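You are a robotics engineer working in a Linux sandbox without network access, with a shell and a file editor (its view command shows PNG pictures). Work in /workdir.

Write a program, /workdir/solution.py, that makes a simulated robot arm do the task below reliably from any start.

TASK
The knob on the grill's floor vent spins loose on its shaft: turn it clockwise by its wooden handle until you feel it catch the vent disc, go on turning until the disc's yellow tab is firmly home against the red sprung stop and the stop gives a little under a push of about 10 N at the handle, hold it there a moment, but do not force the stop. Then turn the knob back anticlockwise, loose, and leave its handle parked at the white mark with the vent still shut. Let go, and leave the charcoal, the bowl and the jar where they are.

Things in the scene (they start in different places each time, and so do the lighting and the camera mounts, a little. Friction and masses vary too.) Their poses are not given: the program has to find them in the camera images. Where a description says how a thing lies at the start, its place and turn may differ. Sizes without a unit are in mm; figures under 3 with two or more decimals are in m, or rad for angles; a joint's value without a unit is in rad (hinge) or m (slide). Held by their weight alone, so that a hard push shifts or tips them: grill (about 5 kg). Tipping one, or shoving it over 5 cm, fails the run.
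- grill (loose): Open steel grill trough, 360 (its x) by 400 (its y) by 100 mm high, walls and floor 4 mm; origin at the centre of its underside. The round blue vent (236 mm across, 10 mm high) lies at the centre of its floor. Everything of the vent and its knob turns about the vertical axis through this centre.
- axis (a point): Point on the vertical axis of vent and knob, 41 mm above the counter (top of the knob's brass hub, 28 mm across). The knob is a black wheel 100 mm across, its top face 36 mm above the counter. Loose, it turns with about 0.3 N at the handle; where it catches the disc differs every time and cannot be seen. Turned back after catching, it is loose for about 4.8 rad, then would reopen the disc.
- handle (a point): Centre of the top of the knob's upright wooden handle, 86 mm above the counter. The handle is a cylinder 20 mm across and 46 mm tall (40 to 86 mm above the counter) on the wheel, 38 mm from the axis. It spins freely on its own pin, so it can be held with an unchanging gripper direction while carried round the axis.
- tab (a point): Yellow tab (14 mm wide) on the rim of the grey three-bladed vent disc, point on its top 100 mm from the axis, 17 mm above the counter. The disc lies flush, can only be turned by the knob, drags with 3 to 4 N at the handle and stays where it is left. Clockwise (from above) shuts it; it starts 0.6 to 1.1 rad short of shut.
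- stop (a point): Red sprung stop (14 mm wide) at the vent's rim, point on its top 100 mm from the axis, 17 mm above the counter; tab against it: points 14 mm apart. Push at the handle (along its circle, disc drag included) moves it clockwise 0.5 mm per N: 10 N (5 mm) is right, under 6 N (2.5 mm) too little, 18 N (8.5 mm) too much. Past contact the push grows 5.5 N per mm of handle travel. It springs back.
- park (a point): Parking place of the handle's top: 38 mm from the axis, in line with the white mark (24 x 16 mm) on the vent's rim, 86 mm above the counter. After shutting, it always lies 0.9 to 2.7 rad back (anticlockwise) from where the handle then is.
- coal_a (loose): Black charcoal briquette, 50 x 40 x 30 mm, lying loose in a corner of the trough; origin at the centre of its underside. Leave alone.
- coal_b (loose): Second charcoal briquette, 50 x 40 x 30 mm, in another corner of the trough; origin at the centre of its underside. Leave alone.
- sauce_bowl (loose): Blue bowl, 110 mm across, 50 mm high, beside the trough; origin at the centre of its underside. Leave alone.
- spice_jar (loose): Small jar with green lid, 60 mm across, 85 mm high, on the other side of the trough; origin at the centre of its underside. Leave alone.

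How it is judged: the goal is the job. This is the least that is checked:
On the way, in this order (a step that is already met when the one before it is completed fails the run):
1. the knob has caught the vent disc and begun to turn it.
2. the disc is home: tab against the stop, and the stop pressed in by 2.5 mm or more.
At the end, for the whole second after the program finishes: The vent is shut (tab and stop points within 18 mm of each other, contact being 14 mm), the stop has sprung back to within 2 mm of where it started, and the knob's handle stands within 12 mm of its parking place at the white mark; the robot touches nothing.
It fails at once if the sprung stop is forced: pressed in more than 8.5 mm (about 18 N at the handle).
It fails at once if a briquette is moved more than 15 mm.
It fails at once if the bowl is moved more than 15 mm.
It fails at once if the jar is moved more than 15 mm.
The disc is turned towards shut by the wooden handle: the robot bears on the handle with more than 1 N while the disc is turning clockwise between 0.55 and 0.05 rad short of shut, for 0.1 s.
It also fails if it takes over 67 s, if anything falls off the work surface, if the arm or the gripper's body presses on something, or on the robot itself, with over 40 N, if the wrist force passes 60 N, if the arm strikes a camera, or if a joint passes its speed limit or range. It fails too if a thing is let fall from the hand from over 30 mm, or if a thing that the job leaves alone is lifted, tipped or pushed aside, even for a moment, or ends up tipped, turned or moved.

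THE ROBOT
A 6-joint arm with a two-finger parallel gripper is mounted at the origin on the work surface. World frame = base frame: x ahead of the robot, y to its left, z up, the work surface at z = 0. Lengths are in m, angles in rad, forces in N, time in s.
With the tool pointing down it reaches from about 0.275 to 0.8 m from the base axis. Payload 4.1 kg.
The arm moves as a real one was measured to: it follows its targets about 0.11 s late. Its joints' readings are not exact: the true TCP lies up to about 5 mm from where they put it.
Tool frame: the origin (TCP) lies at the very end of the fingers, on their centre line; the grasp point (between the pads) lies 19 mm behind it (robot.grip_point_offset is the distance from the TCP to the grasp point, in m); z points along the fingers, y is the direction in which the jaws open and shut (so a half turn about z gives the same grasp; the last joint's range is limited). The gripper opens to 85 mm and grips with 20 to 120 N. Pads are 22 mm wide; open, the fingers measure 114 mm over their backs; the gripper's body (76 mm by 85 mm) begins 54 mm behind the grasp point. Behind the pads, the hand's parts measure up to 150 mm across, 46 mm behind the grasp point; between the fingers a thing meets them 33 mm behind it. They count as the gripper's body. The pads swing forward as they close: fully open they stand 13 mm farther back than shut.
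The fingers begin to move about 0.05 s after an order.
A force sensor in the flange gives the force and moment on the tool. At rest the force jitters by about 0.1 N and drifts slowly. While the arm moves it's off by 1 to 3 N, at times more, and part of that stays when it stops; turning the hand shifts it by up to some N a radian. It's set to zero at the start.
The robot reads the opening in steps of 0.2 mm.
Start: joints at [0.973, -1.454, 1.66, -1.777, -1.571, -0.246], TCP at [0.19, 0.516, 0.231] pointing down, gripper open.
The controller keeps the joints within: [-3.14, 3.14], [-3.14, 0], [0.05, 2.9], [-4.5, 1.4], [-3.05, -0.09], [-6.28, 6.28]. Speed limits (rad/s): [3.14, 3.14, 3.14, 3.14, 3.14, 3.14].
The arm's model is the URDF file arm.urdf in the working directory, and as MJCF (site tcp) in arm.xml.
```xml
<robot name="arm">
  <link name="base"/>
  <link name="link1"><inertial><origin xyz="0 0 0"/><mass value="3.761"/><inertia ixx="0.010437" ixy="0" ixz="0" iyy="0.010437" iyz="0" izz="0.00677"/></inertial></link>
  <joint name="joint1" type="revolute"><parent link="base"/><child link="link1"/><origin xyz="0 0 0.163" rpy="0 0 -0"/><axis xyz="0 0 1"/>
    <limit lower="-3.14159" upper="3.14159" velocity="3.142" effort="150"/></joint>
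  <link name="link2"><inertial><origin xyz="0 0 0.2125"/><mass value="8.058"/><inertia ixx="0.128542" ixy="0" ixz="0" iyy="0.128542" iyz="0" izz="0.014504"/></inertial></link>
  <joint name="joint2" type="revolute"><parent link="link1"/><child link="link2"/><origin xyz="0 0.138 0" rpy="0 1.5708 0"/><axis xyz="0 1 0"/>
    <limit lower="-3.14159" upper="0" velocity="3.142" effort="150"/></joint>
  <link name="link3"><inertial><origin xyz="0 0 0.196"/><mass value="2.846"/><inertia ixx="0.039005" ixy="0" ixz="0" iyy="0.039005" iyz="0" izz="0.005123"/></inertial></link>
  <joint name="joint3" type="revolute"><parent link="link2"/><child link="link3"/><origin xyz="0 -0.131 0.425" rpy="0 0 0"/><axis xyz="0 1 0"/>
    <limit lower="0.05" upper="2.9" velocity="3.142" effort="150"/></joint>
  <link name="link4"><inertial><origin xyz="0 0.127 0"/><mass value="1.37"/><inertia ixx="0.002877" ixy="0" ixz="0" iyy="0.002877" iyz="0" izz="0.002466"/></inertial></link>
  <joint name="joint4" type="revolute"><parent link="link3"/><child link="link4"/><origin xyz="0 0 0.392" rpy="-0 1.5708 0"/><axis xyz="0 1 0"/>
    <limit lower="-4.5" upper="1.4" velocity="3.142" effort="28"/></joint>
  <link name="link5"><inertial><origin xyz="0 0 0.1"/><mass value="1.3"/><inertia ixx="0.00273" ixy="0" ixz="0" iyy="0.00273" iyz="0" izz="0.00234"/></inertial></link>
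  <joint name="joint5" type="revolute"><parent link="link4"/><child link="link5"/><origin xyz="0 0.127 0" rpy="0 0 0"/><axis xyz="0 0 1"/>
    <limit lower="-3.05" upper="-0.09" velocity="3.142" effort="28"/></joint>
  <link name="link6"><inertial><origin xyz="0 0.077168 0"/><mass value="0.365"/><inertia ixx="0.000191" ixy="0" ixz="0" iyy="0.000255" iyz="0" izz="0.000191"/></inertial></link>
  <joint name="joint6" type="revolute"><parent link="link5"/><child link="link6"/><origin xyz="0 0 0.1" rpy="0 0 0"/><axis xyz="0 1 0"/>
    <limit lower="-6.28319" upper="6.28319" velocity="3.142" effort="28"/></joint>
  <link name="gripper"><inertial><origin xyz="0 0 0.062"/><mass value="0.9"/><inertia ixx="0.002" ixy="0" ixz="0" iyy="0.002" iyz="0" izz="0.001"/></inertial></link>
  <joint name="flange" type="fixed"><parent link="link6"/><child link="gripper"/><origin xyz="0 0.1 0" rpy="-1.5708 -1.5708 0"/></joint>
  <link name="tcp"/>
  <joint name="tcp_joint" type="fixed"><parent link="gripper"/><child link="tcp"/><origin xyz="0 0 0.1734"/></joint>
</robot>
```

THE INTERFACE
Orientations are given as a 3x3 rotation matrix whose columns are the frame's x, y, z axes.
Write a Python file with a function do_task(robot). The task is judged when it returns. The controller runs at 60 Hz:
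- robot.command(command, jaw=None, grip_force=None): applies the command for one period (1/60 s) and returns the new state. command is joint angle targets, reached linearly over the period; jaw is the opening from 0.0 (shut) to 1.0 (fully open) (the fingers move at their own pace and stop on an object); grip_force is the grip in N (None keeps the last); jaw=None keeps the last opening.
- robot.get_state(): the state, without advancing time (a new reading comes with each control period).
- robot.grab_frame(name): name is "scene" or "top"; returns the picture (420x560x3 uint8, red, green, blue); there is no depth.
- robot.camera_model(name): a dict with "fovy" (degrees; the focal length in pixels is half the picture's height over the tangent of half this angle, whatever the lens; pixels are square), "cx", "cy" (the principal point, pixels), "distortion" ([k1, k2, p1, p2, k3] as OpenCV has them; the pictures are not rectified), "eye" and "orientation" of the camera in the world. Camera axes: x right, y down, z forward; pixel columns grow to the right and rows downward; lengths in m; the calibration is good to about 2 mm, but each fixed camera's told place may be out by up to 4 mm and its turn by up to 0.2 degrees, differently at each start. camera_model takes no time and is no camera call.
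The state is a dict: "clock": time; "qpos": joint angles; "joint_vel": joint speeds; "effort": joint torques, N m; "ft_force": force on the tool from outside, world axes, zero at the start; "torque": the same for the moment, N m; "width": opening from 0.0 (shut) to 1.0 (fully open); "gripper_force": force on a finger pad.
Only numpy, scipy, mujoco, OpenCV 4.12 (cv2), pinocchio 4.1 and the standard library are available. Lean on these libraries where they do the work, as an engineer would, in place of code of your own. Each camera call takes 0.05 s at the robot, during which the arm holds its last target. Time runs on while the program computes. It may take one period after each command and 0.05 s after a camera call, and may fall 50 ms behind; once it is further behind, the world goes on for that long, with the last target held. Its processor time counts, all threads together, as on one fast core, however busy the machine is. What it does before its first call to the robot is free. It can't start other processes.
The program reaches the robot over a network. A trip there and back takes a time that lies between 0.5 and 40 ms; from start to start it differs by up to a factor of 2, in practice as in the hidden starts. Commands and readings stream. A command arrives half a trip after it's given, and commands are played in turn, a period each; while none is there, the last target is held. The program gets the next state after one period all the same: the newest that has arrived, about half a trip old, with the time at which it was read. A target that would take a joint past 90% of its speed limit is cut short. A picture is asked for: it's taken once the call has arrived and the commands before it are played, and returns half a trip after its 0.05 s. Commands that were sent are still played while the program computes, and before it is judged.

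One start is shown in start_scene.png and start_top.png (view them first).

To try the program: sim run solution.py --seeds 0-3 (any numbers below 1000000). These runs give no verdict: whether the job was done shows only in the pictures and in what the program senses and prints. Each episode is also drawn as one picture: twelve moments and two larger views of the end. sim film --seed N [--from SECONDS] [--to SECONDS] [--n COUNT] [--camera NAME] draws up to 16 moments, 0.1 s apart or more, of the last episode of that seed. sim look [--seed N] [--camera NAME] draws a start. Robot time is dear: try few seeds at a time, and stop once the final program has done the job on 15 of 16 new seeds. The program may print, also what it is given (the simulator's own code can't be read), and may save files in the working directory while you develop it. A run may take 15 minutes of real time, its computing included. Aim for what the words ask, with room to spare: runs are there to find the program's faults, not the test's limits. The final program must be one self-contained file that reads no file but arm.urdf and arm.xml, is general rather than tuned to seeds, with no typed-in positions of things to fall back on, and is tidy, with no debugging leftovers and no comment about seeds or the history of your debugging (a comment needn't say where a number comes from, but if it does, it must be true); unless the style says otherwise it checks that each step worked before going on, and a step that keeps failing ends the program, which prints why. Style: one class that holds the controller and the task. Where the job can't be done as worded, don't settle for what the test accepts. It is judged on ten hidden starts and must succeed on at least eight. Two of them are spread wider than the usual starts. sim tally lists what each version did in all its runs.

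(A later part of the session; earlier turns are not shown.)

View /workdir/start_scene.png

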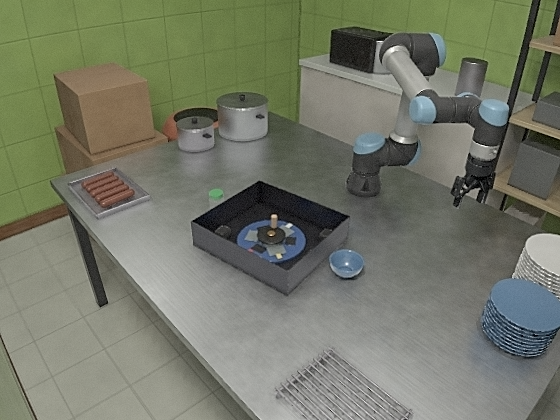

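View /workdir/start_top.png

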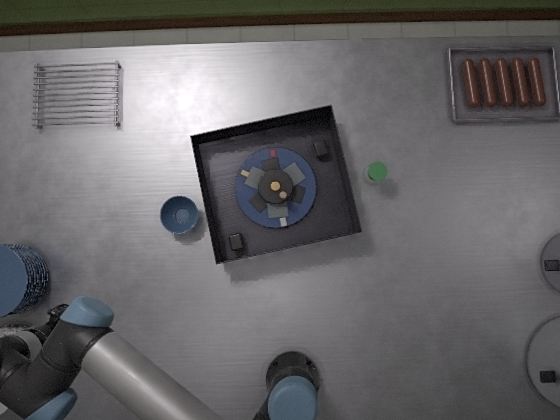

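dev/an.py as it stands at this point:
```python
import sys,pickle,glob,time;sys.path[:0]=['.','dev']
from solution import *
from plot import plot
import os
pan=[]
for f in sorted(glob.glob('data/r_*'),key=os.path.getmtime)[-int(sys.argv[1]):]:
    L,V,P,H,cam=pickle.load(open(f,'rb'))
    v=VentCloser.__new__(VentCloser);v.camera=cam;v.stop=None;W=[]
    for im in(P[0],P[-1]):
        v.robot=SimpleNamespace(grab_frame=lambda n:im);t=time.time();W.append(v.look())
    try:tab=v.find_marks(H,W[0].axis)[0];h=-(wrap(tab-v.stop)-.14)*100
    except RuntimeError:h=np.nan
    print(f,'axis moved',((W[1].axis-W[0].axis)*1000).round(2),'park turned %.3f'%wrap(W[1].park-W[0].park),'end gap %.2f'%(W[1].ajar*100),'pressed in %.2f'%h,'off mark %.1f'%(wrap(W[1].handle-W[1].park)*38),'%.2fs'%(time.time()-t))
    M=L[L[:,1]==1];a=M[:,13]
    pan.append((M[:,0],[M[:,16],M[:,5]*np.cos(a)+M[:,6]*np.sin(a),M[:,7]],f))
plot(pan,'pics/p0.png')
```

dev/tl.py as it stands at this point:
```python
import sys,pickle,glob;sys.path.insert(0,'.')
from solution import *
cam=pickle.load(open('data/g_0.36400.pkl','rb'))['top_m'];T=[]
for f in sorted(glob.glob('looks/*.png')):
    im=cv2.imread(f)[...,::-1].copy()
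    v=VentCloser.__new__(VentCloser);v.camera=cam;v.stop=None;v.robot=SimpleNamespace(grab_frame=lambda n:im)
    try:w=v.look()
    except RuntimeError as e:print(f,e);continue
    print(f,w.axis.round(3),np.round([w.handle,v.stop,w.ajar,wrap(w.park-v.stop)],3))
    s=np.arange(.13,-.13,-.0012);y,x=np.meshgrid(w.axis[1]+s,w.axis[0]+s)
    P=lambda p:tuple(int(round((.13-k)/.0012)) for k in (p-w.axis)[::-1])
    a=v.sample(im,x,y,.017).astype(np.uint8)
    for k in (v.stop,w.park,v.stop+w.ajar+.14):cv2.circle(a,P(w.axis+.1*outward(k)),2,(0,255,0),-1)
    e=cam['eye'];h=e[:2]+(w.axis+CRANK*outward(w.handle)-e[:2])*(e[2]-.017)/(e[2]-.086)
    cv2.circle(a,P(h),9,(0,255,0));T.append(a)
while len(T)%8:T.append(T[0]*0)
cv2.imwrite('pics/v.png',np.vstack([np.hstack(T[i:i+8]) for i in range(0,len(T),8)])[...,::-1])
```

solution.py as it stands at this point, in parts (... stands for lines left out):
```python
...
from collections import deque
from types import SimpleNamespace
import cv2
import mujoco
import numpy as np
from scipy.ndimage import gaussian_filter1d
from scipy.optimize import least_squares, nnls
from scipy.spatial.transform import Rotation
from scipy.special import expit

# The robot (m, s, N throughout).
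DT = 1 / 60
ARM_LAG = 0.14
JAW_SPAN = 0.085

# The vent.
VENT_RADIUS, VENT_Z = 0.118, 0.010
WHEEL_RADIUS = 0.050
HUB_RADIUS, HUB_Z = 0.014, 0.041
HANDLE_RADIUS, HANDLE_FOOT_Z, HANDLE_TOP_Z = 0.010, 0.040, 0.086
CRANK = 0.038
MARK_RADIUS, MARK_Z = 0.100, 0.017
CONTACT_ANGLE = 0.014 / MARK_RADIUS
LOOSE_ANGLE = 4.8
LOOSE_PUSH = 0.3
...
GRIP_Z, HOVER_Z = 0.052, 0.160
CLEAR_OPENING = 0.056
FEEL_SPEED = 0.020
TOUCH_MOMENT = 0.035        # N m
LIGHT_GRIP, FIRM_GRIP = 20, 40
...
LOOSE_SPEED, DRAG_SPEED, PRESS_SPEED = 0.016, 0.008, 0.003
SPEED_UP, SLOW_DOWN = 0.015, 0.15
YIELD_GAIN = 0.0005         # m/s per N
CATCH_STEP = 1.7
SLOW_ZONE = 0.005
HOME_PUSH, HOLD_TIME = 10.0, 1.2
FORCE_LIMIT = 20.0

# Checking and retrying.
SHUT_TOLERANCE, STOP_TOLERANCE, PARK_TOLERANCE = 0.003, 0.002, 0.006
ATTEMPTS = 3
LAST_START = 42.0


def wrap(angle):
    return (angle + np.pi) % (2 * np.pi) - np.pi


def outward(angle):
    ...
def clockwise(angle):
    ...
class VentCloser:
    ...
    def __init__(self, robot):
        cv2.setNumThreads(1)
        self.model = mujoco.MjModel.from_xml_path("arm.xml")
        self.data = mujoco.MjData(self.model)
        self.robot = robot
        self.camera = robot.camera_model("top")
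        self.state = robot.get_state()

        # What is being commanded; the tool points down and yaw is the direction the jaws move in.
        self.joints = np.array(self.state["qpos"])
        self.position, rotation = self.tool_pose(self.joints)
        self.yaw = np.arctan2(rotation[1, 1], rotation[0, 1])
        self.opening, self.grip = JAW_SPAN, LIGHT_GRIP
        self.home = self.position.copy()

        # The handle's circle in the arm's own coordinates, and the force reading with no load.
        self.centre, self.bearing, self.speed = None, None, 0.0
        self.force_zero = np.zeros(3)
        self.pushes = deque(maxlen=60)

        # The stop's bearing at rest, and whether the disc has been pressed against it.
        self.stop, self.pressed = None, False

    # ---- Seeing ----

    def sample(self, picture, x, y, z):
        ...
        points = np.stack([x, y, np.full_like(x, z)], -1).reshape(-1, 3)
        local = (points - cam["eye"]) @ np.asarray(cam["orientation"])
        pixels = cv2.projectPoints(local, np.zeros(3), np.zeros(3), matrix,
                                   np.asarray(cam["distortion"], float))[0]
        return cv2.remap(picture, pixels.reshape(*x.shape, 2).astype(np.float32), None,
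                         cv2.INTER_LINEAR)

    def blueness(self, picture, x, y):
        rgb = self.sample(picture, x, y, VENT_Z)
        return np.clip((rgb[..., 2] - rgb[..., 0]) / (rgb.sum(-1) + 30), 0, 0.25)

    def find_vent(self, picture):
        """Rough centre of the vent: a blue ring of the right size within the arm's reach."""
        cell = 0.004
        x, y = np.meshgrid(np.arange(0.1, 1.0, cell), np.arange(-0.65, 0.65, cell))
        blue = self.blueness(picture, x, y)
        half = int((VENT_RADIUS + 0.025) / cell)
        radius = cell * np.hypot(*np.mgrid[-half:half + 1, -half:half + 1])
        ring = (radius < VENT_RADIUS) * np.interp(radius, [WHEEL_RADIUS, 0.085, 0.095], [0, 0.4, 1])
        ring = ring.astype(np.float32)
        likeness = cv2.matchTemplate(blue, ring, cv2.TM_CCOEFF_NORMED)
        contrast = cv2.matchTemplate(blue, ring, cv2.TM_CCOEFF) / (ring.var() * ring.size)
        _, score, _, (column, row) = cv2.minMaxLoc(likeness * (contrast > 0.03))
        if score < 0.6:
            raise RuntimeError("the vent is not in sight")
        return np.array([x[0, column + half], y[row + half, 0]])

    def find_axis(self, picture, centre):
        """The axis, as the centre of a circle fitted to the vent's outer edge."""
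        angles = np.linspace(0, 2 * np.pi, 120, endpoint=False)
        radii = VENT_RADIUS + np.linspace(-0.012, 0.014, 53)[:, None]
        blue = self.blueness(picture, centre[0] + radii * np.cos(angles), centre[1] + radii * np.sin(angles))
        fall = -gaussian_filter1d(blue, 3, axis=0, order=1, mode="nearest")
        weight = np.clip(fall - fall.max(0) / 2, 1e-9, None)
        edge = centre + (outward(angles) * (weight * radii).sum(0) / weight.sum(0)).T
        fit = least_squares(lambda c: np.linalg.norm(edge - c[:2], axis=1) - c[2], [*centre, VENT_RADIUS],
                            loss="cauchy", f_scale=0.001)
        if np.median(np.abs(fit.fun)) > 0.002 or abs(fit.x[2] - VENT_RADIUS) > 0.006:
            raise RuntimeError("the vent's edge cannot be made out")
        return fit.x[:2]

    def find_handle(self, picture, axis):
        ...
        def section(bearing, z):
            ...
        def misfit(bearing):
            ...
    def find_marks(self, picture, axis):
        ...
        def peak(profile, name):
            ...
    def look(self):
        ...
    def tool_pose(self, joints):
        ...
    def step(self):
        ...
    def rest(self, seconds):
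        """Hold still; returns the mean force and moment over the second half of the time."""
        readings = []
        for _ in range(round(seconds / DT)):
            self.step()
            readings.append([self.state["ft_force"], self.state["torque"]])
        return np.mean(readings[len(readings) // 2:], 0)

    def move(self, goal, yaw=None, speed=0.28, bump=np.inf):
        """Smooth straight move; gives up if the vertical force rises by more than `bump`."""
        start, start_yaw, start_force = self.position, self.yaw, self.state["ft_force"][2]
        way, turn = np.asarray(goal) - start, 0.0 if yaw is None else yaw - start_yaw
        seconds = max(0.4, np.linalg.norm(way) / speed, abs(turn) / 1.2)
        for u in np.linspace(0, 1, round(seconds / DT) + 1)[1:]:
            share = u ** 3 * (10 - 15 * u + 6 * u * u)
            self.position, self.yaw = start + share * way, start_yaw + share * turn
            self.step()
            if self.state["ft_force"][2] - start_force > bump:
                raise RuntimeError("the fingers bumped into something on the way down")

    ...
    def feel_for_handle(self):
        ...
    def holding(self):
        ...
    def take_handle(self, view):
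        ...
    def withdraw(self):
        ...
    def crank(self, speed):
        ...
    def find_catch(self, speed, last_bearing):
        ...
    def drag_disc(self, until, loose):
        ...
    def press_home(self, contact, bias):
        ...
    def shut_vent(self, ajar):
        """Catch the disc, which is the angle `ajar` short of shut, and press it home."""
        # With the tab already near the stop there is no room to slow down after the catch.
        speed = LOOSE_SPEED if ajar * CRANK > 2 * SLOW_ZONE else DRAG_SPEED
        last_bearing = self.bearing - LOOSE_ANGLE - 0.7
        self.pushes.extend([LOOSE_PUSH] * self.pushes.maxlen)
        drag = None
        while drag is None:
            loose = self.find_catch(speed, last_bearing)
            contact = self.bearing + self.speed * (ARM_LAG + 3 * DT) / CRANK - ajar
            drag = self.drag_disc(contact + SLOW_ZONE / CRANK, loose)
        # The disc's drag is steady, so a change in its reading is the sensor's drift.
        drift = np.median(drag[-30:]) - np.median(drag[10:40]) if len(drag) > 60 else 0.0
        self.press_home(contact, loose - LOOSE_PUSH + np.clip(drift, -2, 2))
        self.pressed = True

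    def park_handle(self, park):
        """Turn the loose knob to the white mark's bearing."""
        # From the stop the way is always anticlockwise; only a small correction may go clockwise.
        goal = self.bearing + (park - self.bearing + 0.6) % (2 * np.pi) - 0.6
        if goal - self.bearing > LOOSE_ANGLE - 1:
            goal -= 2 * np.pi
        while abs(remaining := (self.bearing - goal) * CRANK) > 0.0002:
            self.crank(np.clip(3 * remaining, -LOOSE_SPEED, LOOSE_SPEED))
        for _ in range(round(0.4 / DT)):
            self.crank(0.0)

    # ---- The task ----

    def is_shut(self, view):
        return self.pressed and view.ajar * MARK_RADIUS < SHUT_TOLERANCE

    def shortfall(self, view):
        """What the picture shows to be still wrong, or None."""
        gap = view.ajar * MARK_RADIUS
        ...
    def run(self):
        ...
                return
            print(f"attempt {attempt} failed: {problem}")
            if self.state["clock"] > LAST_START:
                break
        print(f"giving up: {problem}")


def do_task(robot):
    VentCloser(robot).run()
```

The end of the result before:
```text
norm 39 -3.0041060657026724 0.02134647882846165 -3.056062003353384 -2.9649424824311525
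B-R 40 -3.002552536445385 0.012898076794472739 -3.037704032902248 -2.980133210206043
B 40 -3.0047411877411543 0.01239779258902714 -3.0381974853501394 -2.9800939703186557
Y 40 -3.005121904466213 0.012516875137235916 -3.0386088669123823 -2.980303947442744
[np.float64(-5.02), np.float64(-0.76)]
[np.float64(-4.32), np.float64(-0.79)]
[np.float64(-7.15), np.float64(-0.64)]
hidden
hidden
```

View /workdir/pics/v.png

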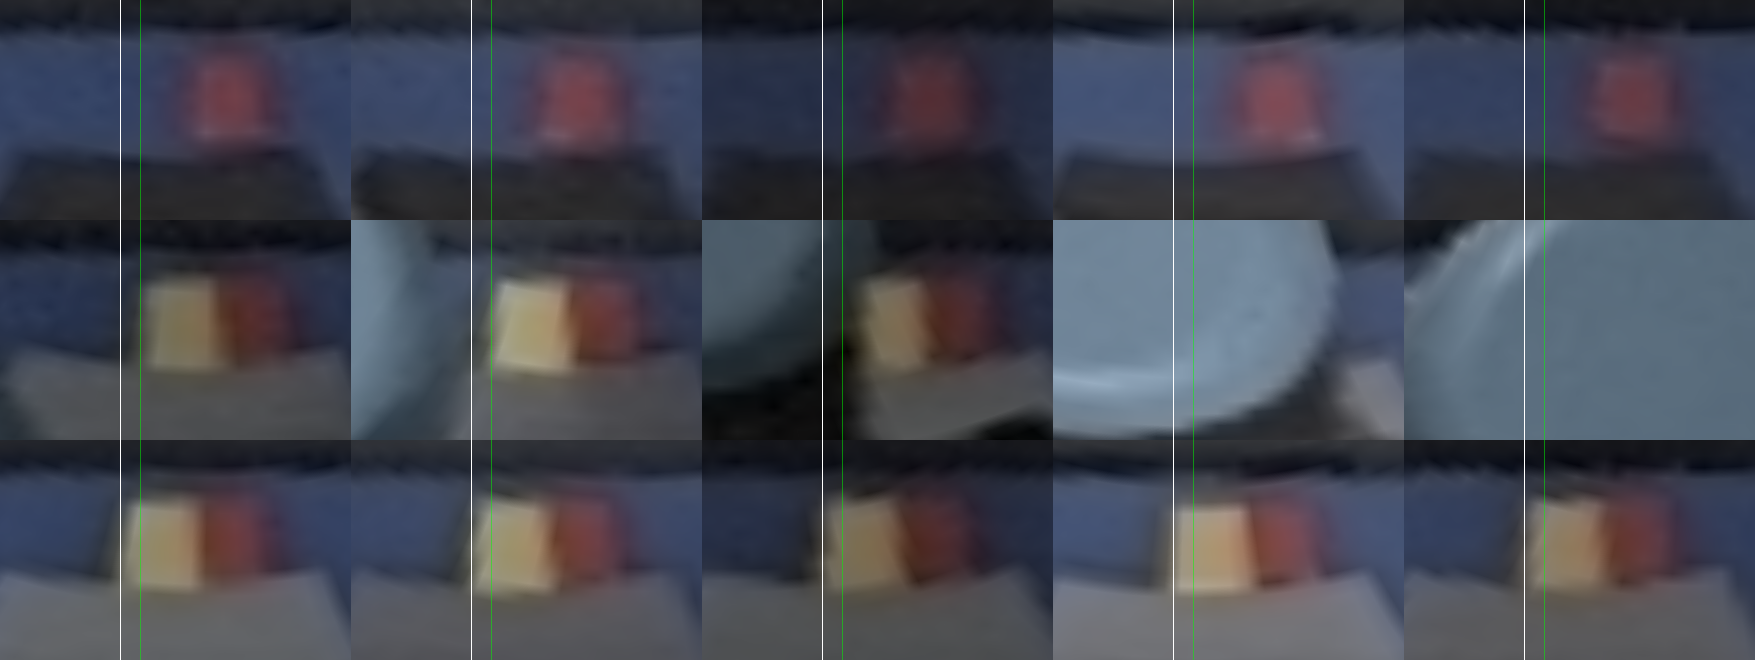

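```bash
cd /workdir; python3 - <<'E'
s=open('solution.py').read()
a=s.index("    def blueness");b=s.index("    def find_vent");s=s[:a]+s[b:]
s=s.replace("""        blue = self.blueness(picture, x, y)
""","""        rgb = self.sample(picture, x, y, VENT_Z)
        blue = np.clip((rgb[..., 2] - rgb[..., 0]) / (rgb.sum(-1) + 30), 0, 0.25)
""")
s=s.replace("""        blue = self.blueness(picture, centre[0] + radii * np.cos(angles), centre[1] + radii * np.sin(angles))
""","""        rgb = self.sample(picture, centre[0] + radii * np.cos(angles), centre[1] + radii * np.sin(angles), VENT_Z)
        blue = np.clip(rgb[..., 2] - rgb[..., 0], 0, None)
""")
open('solution.py','w').write(s)
E
python3 dev/tl.py | grep -c '\['; python3 dev/an.py 3
python3 - <<'E'
import sys,pickle,glob;sys.path[:0]=['.']
import solution
from solution import *
cam=pickle.load(open('data/g_0.36400.pkl','rb'))['top_m']
R=[];V=np.var
def var(x):r=V(x);R.append(r);return r
np.var=var
for f in sorted(glob.glob('looks/*.png')):
    im=cv2.imread(f)[...,::-1].copy();v=VentCloser.__new__(VentCloser);v.camera=cam;v.stop=None;v.robot=SimpleNamespace(grab_frame=lambda n:im);v.look()
print(np.sort(np.array(R[::2])/R[1::2]).round(2))
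E
cat solution.py dev/wrap_tail.py > dev/dev.py; sim run dev/dev.py --seeds 123; sim run dev/dev.py --seeds 130;sim run dev/dev.py --seeds 124-125; python3 dev/an.py 4
```

View /workdir/pics/p0.png

```text
40
data/r_0.36190.pkl axis moved [-0.04  0.01] park turned -0.000 end gap -0.49 pressed in 7.05 off mark 0.0 0.16s
data/r_0.39154.pkl axis moved [-0.12 -0.17] park turned -0.001 end gap -0.66 pressed in nan off mark -1.7 0.13s
data/r_0.38087.pkl axis moved [-0.05 -0.06] park turned -0.001 end gap 0.05 pressed in nan off mark 0.1 0.13s
[0.04 0.04 0.04 0.05 0.05 0.05 0.05 0.06 0.06 0.06 0.06 0.07 0.07 0.08
 0.08 0.09 0.09 0.1  0.11 0.11 0.12 0.13 0.13 0.13 0.13 0.13 0.14 0.14
 0.15 0.16 0.16 0.17 0.18 0.19 0.22 0.26 0.27 0.28 0.28 0.3 ]
seed 123: ran (36.93 s, 0.05 s of it while the program computed)
  peaks (forces smoothed over 0.04 s; joint_speed as a share of its limit): {'wrist_N': 12.03, 'joint_speed': 0.84}
  printed:
    feel [-2.5 -6.4]
    feel [-2.4  0.9]
    catch after 2.88 loose 0.94 drag (array([3.74, 3.67]), 218)
    disc home: held 9.9 N (peak 10.1 N), 3.9 mm past the expected contact
    seen: tab -0.5 mm short of the stop's resting place, handle 1.2 mm from the mark
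    done: the vent is shut and the handle is parked
    0.36573
seed 123 drawn, picture: /workdir/pics/film_10_123.png
1 run
seed 130: ran (38.21 s, 0.18 s of it while the program computed)
  peaks (forces smoothed over 0.04 s; joint_speed as a share of its limit): {'wrist_N': 12.52, 'joint_speed': 0.69}
  printed:
    feel [-1.1 -0.5]
    feel [ 0.8 -1.8]
    catch after 2.71 loose 0.44 drag (array([3.84, 3.86]), 247)
    disc home: held 9.8 N (peak 10.1 N), 3.6 mm past the expected contact
    seen: tab -0.5 mm short of the stop's resting place, handle 0.6 mm from the mark
    done: the vent is shut and the handle is parked
    0.38891
seed 130 drawn, picture: /workdir/pics/film_11_130.png
1 run
seed 124: ran (36.27 s, 1.18 s of it while the program computed)
  peaks (forces smoothed over 0.04 s; joint_speed as a share of its limit): {'wrist_N': 10.95, 'joint_speed': 0.69}
  printed:
    feel [-0.1 -1.3]
    feel [-6.2  0.6]
    catch after 2.74 loose -0.06 drag (array([3.44, 3.71]), 121)
    disc home: held 9.9 N (peak 10.2 N), 3.3 mm past the expected contact
    seen: tab 0.6 mm short of the stop's resting place, handle 0.2 mm from the mark
    done: the vent is shut and the handle is parked
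    0.39047
seed 125: ran (37.98 s, 0.06 s of it while the program computed)
  peaks (forces smoothed over 0.04 s; joint_speed as a share of its limit): {'wrist_N': 10.75, 'joint_speed': 0.69}
  printed:
    feel [0.5 0. ]
    feel [ 0.1 -1.2]
    catch after 3.98 loose 0.36 drag (array([3.39, 3.28]), 215)
    disc home: held 9.9 N (peak 10.1 N), 4.1 mm past the expected contact
    seen: tab -1.2 mm short of the stop's resting place, handle 0.6 mm from the mark
    done: the vent is shut and the handle is parked
    0.37381
seed 124 drawn, picture: /workdir/pics/film_13_124.png
seed 125 drawn, picture: /workdir/pics/film_13_125.png
2 run
data/r_0.36573.pkl axis moved [-0.12 -0.  ] park turned -0.001 end gap -0.54 pressed in nan off mark -1.2 0.11s
data/r_0.38891.pkl axis moved [-0.03  0.02] park turned 0.000 end gap -0.47 pressed in nan off mark -0.6 0.10s
data/r_0.39047.pkl axis moved [-0.06  0.  ] park turned -0.000 end gap 0.57 pressed in 4.46 off mark 0.2 0.10s
data/r_0.37381.pkl axis moved [0.02 0.03] park turned 0.000 end gap -1.19 pressed in 6.06 off mark -0.6 0.10s
```

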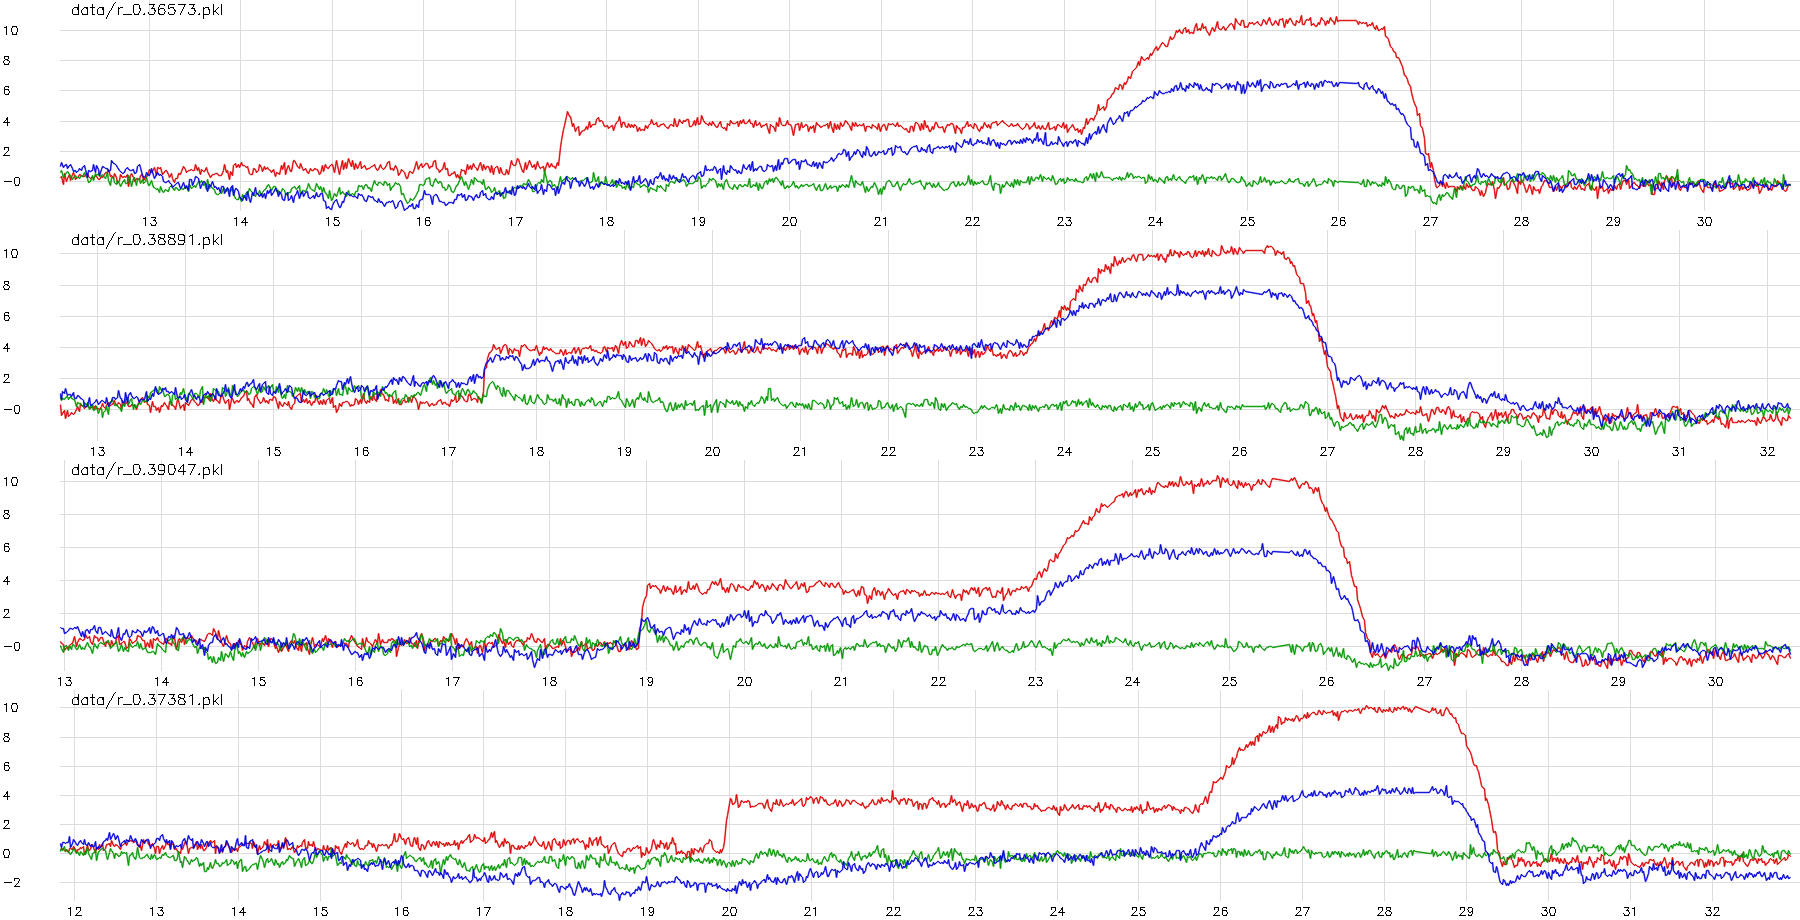

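```bash
cd /workdir; python3 - <<'E'
s=open('solution.py').read()
s=s.replace("seconds = max(0.4, np.linalg.norm(way) / speed, abs(turn) / 1.2)","seconds = max(0.4, np.hypot(np.linalg.norm(way) / speed, turn / TURN_SPEED))")
s=s.replace("JAW_SPAN = 0.085\n","JAW_SPAN = 0.085\nTRAVEL_SPEED = 0.28\nTURN_SPEED = 0.95           # rad/s\n").replace("speed=0.28,","speed=TRAVEL_SPEED,")
s=s.replace("LAST_START = 42.0\n","TIME_LIMIT, WHOLE_JOB_TIME, PARKING_TIME = 67.0, 36.0, 24.0\n")
a=s.index("        # From the stop the way");b=s.index("        while abs(remaining")
s=s[:a]+'''        # From the stop the mark lies anticlockwise, so that way round is favoured.
        goal = self.bearing + wrap(park - self.bearing - 1) + 1
'''+s[b:]
a=s.index("    def is_shut");b=s.index("def do_task")
s=s[:a]+'''    def check(self, view):
        """Make sure from the picture that the vent is shut, the stop is back and the handle parked."""
        gap = view.ajar * MARK_RADIUS
        off_mark = abs(wrap(view.handle - view.park)) * CRANK
        print(f"seen: tab {gap * 1000:.1f} mm short of the stop's resting place, "
              f"handle {off_mark * 1000:.1f} mm from the mark")
        if not -STOP_TOLERANCE < gap < SHUT_TOLERANCE:
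            self.shut = False
            raise RuntimeError("the vent is not shut" if gap > 0 else "the stop has not sprung back")
        if off_mark > PARK_TOLERANCE:
            raise RuntimeError("the handle is not at the white mark")

    def attempt(self):
        view = self.look()
        self.take_handle(view)
        if not self.shut:
            self.shut_vent(view.ajar)
        self.park_handle(view.park)
        self.withdraw()
        self.check(self.look())

    def run(self):
        for number in range(1, ATTEMPTS + 1):
            try:
                self.attempt()
                print("done: the vent is shut and the handle is parked")
                return
            except RuntimeError as error:
                print(f"attempt {number} failed: {error}")
            self.withdraw()
            if self.state["clock"] + (PARKING_TIME if self.shut else WHOLE_JOB_TIME) > TIME_LIMIT:
                print("giving up: no time for another attempt")
                return
        print("giving up: every attempt failed")


'''+s[b:]
s=s.replace("self.pressed","self.shut").replace("whether the disc has been pressed against it","whether the disc has been pressed home against it")
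open('solution.py','w').write(s)
E
cat solution.py dev/wrap_tail.py > dev/dev.py
cat dev/dev.py > dev/f1.py; cat >> dev/f1.py <<'E'
_t=Dev.take_handle
def th(s,v):
    v=SimpleNamespace(**vars(v));v.axis=v.axis+.010*clockwise(v.handle)+.008*outward(v.handle);_t(s,v)
Dev.take_handle=th
E
cat dev/dev.py > dev/f2.py; cat >> dev/f2.py <<'E'
_d=Dev.drag_disc;N=[0]
def dd(s,u,l):
    N[0]+=1
    if N[0]==1:
        _d(s,u-.1,l);raise RuntimeError('injected')
    return _d(s,u,l)
Dev.drag_disc=dd
E
sim run dev/f1.py --seeds 5; sim run dev/f2.py --seeds 2; python3 dev/an.py 2
```

View /workdir/pics/p0.png

```text
seed 5: ran (33.16 s, 0.1 s of it while the program computed)
  peaks (forces smoothed over 0.04 s; joint_speed as a share of its limit): {'wrist_N': 13.13, 'joint_speed': 0.6}
  printed:
    feel [5.6 2.9]
    feel [  6.5 -12.6]
    catch after 1.83 loose 0.59 drag (array([3.69, 3.42]), 174)
    disc home: held 9.8 N (peak 10.0 N), 4.0 mm past the expected contact
    seen: tab -0.3 mm short of the stop's resting place, handle 1.2 mm from the mark
    done: the vent is shut and the handle is parked
    0.36868
seed 5 drawn, picture: /workdir/pics/film_14_5.png
1 run
seed 2: ran (53.09 s, 1.2 s of it while the program computed)
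  peaks (forces smoothed over 0.04 s; joint_speed as a share of its limit): {'wrist_N': 11.61, 'joint_speed': 0.56}
  printed:
    feel [-2.8  0.3]
    feel [-0.4 -3.5]
    catch after 1.97 loose 0.61 drag (array([3.42, 3.58]), 233)
    attempt 1 failed: injected
    feel [-1.3 -3.5]
    feel [ 0.8 -0.3]
    catch after -0.04 loose 0.3 drag []
    disc home: held 9.9 N (peak 10.1 N), 4.0 mm past the expected contact
    seen: tab -0.5 mm short of the stop's resting place, handle 2.3 mm from the mark
    done: the vent is shut and the handle is parked
    0.36190
seed 2 drawn, picture: /workdir/pics/film_15_2.png
1 run
data/r_0.36868.pkl axis moved [-0.03 -0.03] park turned -0.000 end gap -0.34 pressed in 5.71 off mark 1.2 0.08s
data/r_0.36190.pkl axis moved [-0.04 -0.  ] park turned -0.000 end gap -0.49 pressed in 7.05 off mark -2.3 0.09s
```

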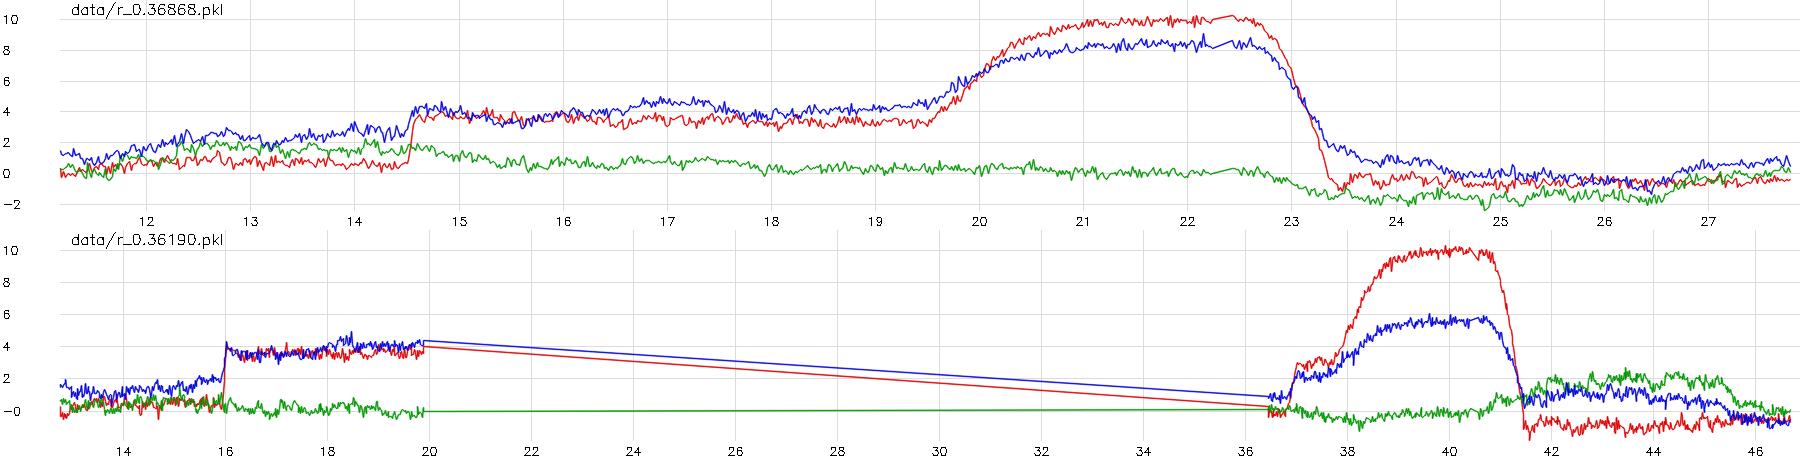

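```bash
cd /workdir; sed -n '1,100p;195,420p' solution.py; awk 'length>112' solution.py
```

```bash
cd /workdir; sim run solution.py --seeds 5000-5003
```

```text
"""Shut the grill's floor vent by its loose knob, then park the knob's handle at the white mark.

The top camera gives the vent's axis and the bearings of its parts. The fingers then feel for the
handle, which takes out the offset between camera and arm. The handle is carried round the axis,
yielding to sideways force, and the catch and the stop are felt at the wrist. A last look checks
the result. Bearings are angles about the vent's axis, anticlockwise from the world's x.
"""
from collections import deque
from types import SimpleNamespace

import cv2
import mujoco
import numpy as np
from scipy.ndimage import gaussian_filter1d
from scipy.optimize import least_squares, nnls
from scipy.spatial.transform import Rotation
from scipy.special import expit

# The robot (m, s, N throughout).
DT = 1 / 60
ARM_LAG = 0.14
JAW_SPAN = 0.085
TRAVEL_SPEED = 0.28
TURN_SPEED = 0.95           # rad/s

# The vent.
VENT_RADIUS, VENT_Z = 0.118, 0.010
WHEEL_RADIUS = 0.050
HUB_RADIUS, HUB_Z = 0.014, 0.041
HANDLE_RADIUS, HANDLE_FOOT_Z, HANDLE_TOP_Z = 0.010, 0.040, 0.086
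CRANK = 0.038
MARK_RADIUS, MARK_Z = 0.100, 0.017
CONTACT_ANGLE = 0.014 / MARK_RADIUS
LOOSE_ANGLE = 4.8
LOOSE_PUSH = 0.3

# Taking hold.
GRIP_Z, HOVER_Z = 0.052, 0.160
CLEAR_OPENING = 0.056
FEEL_SPEED = 0.020
TOUCH_MOMENT = 0.035        # N m
LIGHT_GRIP, FIRM_GRIP = 20, 40

# Turning; speeds and lengths are along the handle's circle.
LOOSE_SPEED, DRAG_SPEED, PRESS_SPEED = 0.016, 0.008, 0.003
SPEED_UP, SLOW_DOWN = 0.015, 0.15
YIELD_GAIN = 0.0005         # m/s per N
CATCH_STEP = 1.7
SLOW_ZONE = 0.005
HOME_PUSH, HOLD_TIME = 10.0, 1.2
FORCE_LIMIT = 20.0

# Checking and retrying.
SHUT_TOLERANCE, STOP_TOLERANCE, PARK_TOLERANCE = 0.003, 0.002, 0.006
ATTEMPTS = 3
TIME_LIMIT, WHOLE_JOB_TIME, PARKING_TIME = 67.0, 36.0, 24.0


def wrap(angle):
    return (angle + np.pi) % (2 * np.pi) - np.pi


def outward(angle):
    return np.array([np.cos(angle), np.sin(angle)])


def clockwise(angle):
    return np.array([np.sin(angle), -np.cos(angle)])


class VentCloser:
    """Controller and task. A step that does not work raises RuntimeError with the reason."""

    def __init__(self, robot):
        cv2.setNumThreads(1)
        self.model = mujoco.MjModel.from_xml_path("arm.xml")
        self.data = mujoco.MjData(self.model)
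        self.robot = robot
        self.camera = robot.camera_model("top")
        self.state = robot.get_state()

        # What is being commanded; the tool points down and yaw is the direction the jaws move in.
        self.joints = np.array(self.state["qpos"])
        self.position, rotation = self.tool_pose(self.joints)
        self.yaw = np.arctan2(rotation[1, 1], rotation[0, 1])
        self.opening, self.grip = JAW_SPAN, LIGHT_GRIP
        self.home = self.position.copy()

        # The handle's circle in the arm's own coordinates, and the force reading with no load.
        self.centre, self.bearing, self.speed = None, None, 0.0
        self.force_zero = np.zeros(3)
        self.pushes = deque(maxlen=60)

        # The stop's bearing at rest, and whether the disc has been pressed home against it.
        self.stop, self.shut = None, False

    # ---- Seeing ----

    def sample(self, picture, x, y, z):
        """The picture's colours at world points (x, y, z); x and y are 2-D arrays."""
        axis = self.find_axis(picture, self.find_vent(picture))
        handle = self.find_handle(picture, axis)
        tab, stop, park = self.find_marks(picture, axis)
        # The stop is measured once, before the tab's colour can run into it.
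        if self.stop is None:
            self.stop = stop
        return SimpleNamespace(axis=axis, handle=handle, park=park,
                               ajar=wrap(tab - self.stop) - CONTACT_ANGLE)

    # ---- Moving ----

    def tool_pose(self, joints):
        self.data.qpos[:] = joints
        mujoco.mj_kinematics(self.model, self.data)
        tcp = self.data.site("tcp")
        return tcp.xpos.copy(), tcp.xmat.reshape(3, 3).copy()

    def step(self):
        """Command the present position, yaw and opening for one control period."""
        cos, sin = outward(self.yaw)
        goal = np.array([[-sin, cos, 0], [cos, sin, 0], [0, 0, -1]])
        joints, jacobian = self.joints.copy(), np.zeros((6, 6))
        for _ in range(3):
            position, rotation = self.tool_pose(joints)
            mujoco.mj_comPos(self.model, self.data)
            mujoco.mj_jacSite(self.model, self.data, jacobian[:3], jacobian[3:], self.model.site("tcp").id)
            error = np.r_[self.position - position, Rotation.from_matrix(goal @ rotation.T).as_rotvec()]
            joints += np.linalg.solve(jacobian, error)
        if np.abs(joints - self.joints).max() > 0.1:
            raise RuntimeError("the arm cannot reach there")
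        self.joints = joints
        self.state = self.robot.command(joints, jaw=self.opening / JAW_SPAN, grip_force=self.grip)

    def rest(self, seconds):
        """Hold still; returns the mean force and moment over the second half of the time."""
        readings = []
        for _ in range(round(seconds / DT)):
            self.step()
            readings.append([self.state["ft_force"], self.state["torque"]])
        return np.mean(readings[len(readings) // 2:], 0)

    def move(self, goal, yaw=None, speed=TRAVEL_SPEED, bump=np.inf):
        """Smooth straight move; gives up if the vertical force rises by more than `bump`."""
        start, start_yaw, start_force = self.position, self.yaw, self.state["ft_force"][2]
        way, turn = np.asarray(goal) - start, 0.0 if yaw is None else yaw - start_yaw
        seconds = max(0.4, np.hypot(np.linalg.norm(way) / speed, turn / TURN_SPEED))
        for u in np.linspace(0, 1, round(seconds / DT) + 1)[1:]:
            share = u ** 3 * (10 - 15 * u + 6 * u * u)
            self.position, self.yaw = start + share * way, start_yaw + share * turn
            self.step()
            if self.state["ft_force"][2] - start_force > bump:
                raise RuntimeError("the fingers bumped into something on the way down")

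    # ---- Taking hold and letting go ----

    def feel_for_handle(self):
        """Close the still hand until a finger meets the handle; returns the way to its centre."""
        _, moment_zero = self.rest(0.5)
        along, across = outward(self.yaw), clockwise(self.yaw)
        moments, widths = deque([0.0] * 3, maxlen=3), deque(maxlen=3)
        while self.opening > HANDLE_RADIUS:
            self.opening -= FEEL_SPEED * DT
            self.step()
            # A sideways touch shows more clearly in the moment than in the force.
            moments.append((self.state["torque"] - moment_zero)[:2] @ across)
            widths.append(self.state["width"] * JAW_SPAN)
            if abs(np.median(moments)) > TOUCH_MOMENT or self.state["gripper_force"] > 3:
                return np.sign(np.median(moments)) * max(widths[0] / 2 - HANDLE_RADIUS, 0) * along
        raise RuntimeError("the fingers did not meet the handle")

    def holding(self):
        width = self.state["width"] * JAW_SPAN
        return abs(width - 2 * HANDLE_RADIUS) < 0.004 and self.state["gripper_force"] > LIGHT_GRIP / 2

    def take_handle(self, view):
        """Feel for the handle across its circle and then along it, and grip it in the middle."""
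        handle = view.axis + CRANK * outward(view.handle)
        across_yaw = self.yaw + wrap(2 * (view.handle - self.yaw)) / 2
        along_yaw = across_yaw + np.copysign(np.pi / 2, self.yaw - across_yaw)
        self.opening, self.grip = CLEAR_OPENING, LIGHT_GRIP
        self.move([*handle, HOVER_Z], across_yaw)
        self.rest(0.2)
        self.move([*handle, GRIP_Z], speed=0.07, bump=8)

        handle = handle + self.feel_for_handle()
        self.opening = CLEAR_OPENING
        self.rest(0.3)
        self.move([*handle, GRIP_Z], along_yaw)
        self.force_zero, _ = self.rest(0.5)
        handle = handle + self.feel_for_handle()
        self.move([*handle, GRIP_Z])

        while self.opening > HANDLE_RADIUS:
            self.opening -= 2 * FEEL_SPEED * DT
            self.step()
        self.opening, self.grip = 0.0, FIRM_GRIP
        self.rest(0.4)
        if not self.holding():
            raise RuntimeError("the handle is not between the pads")
        self.centre, self.bearing, self.speed = handle - CRANK * outward(view.handle), view.handle, 0.0

    def withdraw(self):
        """Let go, rise out of the trough and clear the camera's view."""
        self.opening = CLEAR_OPENING
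        if self.position[2] < HOVER_Z:
            self.rest(0.6)
            self.move([*self.position[:2], HOVER_Z], speed=0.12)
        self.move(self.home)
        self.rest(0.2)

    # ---- Turning ----

    def crank(self, speed):
        """Carry the handle clockwise for one period; returns the clockwise push on it, smoothed."""
        change = SPEED_UP if abs(speed) > abs(self.speed) else SLOW_DOWN
        self.speed += np.clip(speed - self.speed, -change * DT, change * DT)
        self.bearing -= self.speed * DT / CRANK
        felt_at = self.bearing + self.speed * ARM_LAG / CRANK
        force = self.state["ft_force"] - self.force_zero
        self.centre = self.centre + YIELD_GAIN * DT * (force[:2] @ outward(felt_at)) * outward(felt_at)
        self.position = np.array([*(self.centre + CRANK * outward(self.bearing)), GRIP_Z])
        self.step()

        force = self.state["ft_force"] - self.force_zero
        if np.linalg.norm(force) > FORCE_LIMIT:
            raise RuntimeError("the knob resists too hard")
        if not self.holding():
            raise RuntimeError("the handle slipped from the fingers")
        self.pushes.append(-force[:2] @ clockwise(felt_at))
        return np.mean(list(self.pushes)[-5:])

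    def find_catch(self, speed, last_bearing):
        """Turn the loose knob until the push steps up; returns the push read while it was loose."""
        while self.bearing > last_bearing:
            push = self.crank(speed)
            loose = np.median(list(self.pushes)[:30])
            if push - loose > CATCH_STEP:
                return loose
        raise RuntimeError("the knob never caught the disc")

    def drag_disc(self, until, loose):
        """Turn the disc to the bearing `until`; returns the pushes read, or None if it runs loose."""
        pushes = []
        while self.bearing > until:
            push = self.crank(DRAG_SPEED)
            if push - loose > 0.7 * HOME_PUSH:
                break
            pushes.append(push)
            if len(pushes) == 30 and np.median(pushes[10:]) - loose < CATCH_STEP:
                return None
        return pushes

    def press_home(self, contact, bias):
        """Creep on to the stop, met at about the bearing `contact`, and hold the push against it."""
        held, deadline = [], self.state["clock"] + 10
        push = self.crank(PRESS_SPEED) - bias
        while len(held) * DT < HOLD_TIME:
            push = self.crank(np.clip(1.5 * YIELD_GAIN * (HOME_PUSH - push), -PRESS_SPEED, PRESS_SPEED)) - bias
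            if held or push > HOME_PUSH - 0.3:
                held.append(push)
            past = (contact - self.bearing) * CRANK
            if past > 0.010 or self.state["clock"] > deadline:
                raise RuntimeError("the stop was not felt where it should be")
        if past < -0.003:
            raise RuntimeError("the disc jammed short of the stop")
        print(f"disc home: held {np.mean(held):.1f} N (peak {max(held):.1f} N), "
              f"{past * 1000:.1f} mm past the expected contact")

    def shut_vent(self, ajar):
        """Catch the disc, which is the angle `ajar` short of shut, and press it home."""
        # With the tab already near the stop there is no room to slow down after the catch.
        speed = LOOSE_SPEED if ajar * CRANK > 2 * SLOW_ZONE else DRAG_SPEED
        last_bearing = self.bearing - LOOSE_ANGLE - 0.7
        self.pushes.extend([LOOSE_PUSH] * self.pushes.maxlen)
        drag = None
        while drag is None:
            loose = self.find_catch(speed, last_bearing)
            contact = self.bearing + self.speed * (ARM_LAG + 3 * DT) / CRANK - ajar
            drag = self.drag_disc(contact + SLOW_ZONE / CRANK, loose)
        # The disc's drag is steady, so a change in its reading is the sensor's drift.
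        drift = np.median(drag[-30:]) - np.median(drag[10:40]) if len(drag) > 60 else 0.0
        self.press_home(contact, loose - LOOSE_PUSH + np.clip(drift, -2, 2))
        self.shut = True

    def park_handle(self, park):
        """Turn the loose knob to the white mark's bearing."""
        # From the stop the mark lies anticlockwise, so that way round is favoured.
        goal = self.bearing + wrap(park - self.bearing - 1) + 1
        while abs(remaining := (self.bearing - goal) * CRANK) > 0.0002:
            self.crank(np.clip(3 * remaining, -LOOSE_SPEED, LOOSE_SPEED))
        for _ in range(round(0.4 / DT)):
            self.crank(0.0)

    # ---- The task ----

    def check(self, view):
        """Make sure from the picture that the vent is shut, the stop is back and the handle parked."""
        gap = view.ajar * MARK_RADIUS
        off_mark = abs(wrap(view.handle - view.park)) * CRANK
        print(f"seen: tab {gap * 1000:.1f} mm short of the stop's resting place, "
              f"handle {off_mark * 1000:.1f} mm from the mark")
        if not -STOP_TOLERANCE < gap < SHUT_TOLERANCE:
            self.shut = False
            raise RuntimeError("the vent is not shut" if gap > 0 else "the stop has not sprung back")
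        if off_mark > PARK_TOLERANCE:
            raise RuntimeError("the handle is not at the white mark")

    def attempt(self):
        view = self.look()
        self.take_handle(view)
        if not self.shut:
            self.shut_vent(view.ajar)
        self.park_handle(view.park)
        self.withdraw()
        self.check(self.look())

    def run(self):
        for number in range(1, ATTEMPTS + 1):
            try:
                self.attempt()
                print("done: the vent is shut and the handle is parked")
                return
            except RuntimeError as error:
                print(f"attempt {number} failed: {error}")
            self.withdraw()
            if self.state["clock"] + (PARKING_TIME if self.shut else WHOLE_JOB_TIME) > TIME_LIMIT:
        rgb = self.sample(picture, centre[0] + radii * np.cos(angles), centre[1] + radii * np.sin(angles), VENT_Z)
```

```text
seed 5000: ran (38.91 s)
  peaks (forces smoothed over 0.04 s; joint_speed as a share of its limit): {'wrist_N': 12.28, 'joint_speed': 0.56}
  printed:
    disc home: held 9.9 N (peak 10.1 N), 4.5 mm past the expected contact
    attempt 1 failed: the handle cannot be made out
    attempt 2 failed: the handle cannot be made out
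    attempt 3 failed: the handle cannot be made out
    giving up: every attempt failed
seed 5001: ran (33.62 s)
  peaks (forces smoothed over 0.04 s; joint_speed as a share of its limit): {'wrist_N': 11.73, 'joint_speed': 0.61}
  printed:
    disc home: held 9.8 N (peak 10.0 N), 3.2 mm past the expected contact
    seen: tab 0.4 mm short of the stop's resting place, handle 0.7 mm from the mark
    done: the vent is shut and the handle is parked
seed 5002: ran (42.16 s)
  peaks (forces smoothed over 0.04 s; joint_speed as a share of its limit): {'wrist_N': 11.81, 'joint_speed': 0.56}
  printed:
    disc home: held 9.9 N (peak 10.1 N), 4.6 mm past the expected contact
    seen: tab -0.4 mm short of the stop's resting place, handle 0.3 mm from the mark
    done: the vent is shut and the handle is parked
seed 5003: ran (36.79 s)
  peaks (forces smoothed over 0.04 s; joint_speed as a share of its limit): {'wrist_N': 11.85, 'joint_speed': 0.56}
  printed:
    disc home: held 9.9 N (peak 10.1 N), 3.8 mm past the expected contact
    seen: tab 0.1 mm short of the stop's resting place, handle 0.5 mm from the mark
    done: the vent is shut and the handle is parked
seed 5000 drawn, picture: /workdir/pics/film_19_5000.png
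seed 5001 drawn, picture: /workdir/pics/film_19_5001.png
seed 5002 drawn, picture: /workdir/pics/film_19_5002.png
seed 5003 drawn, picture: /workdir/pics/film_19_5003.png
4 run
```

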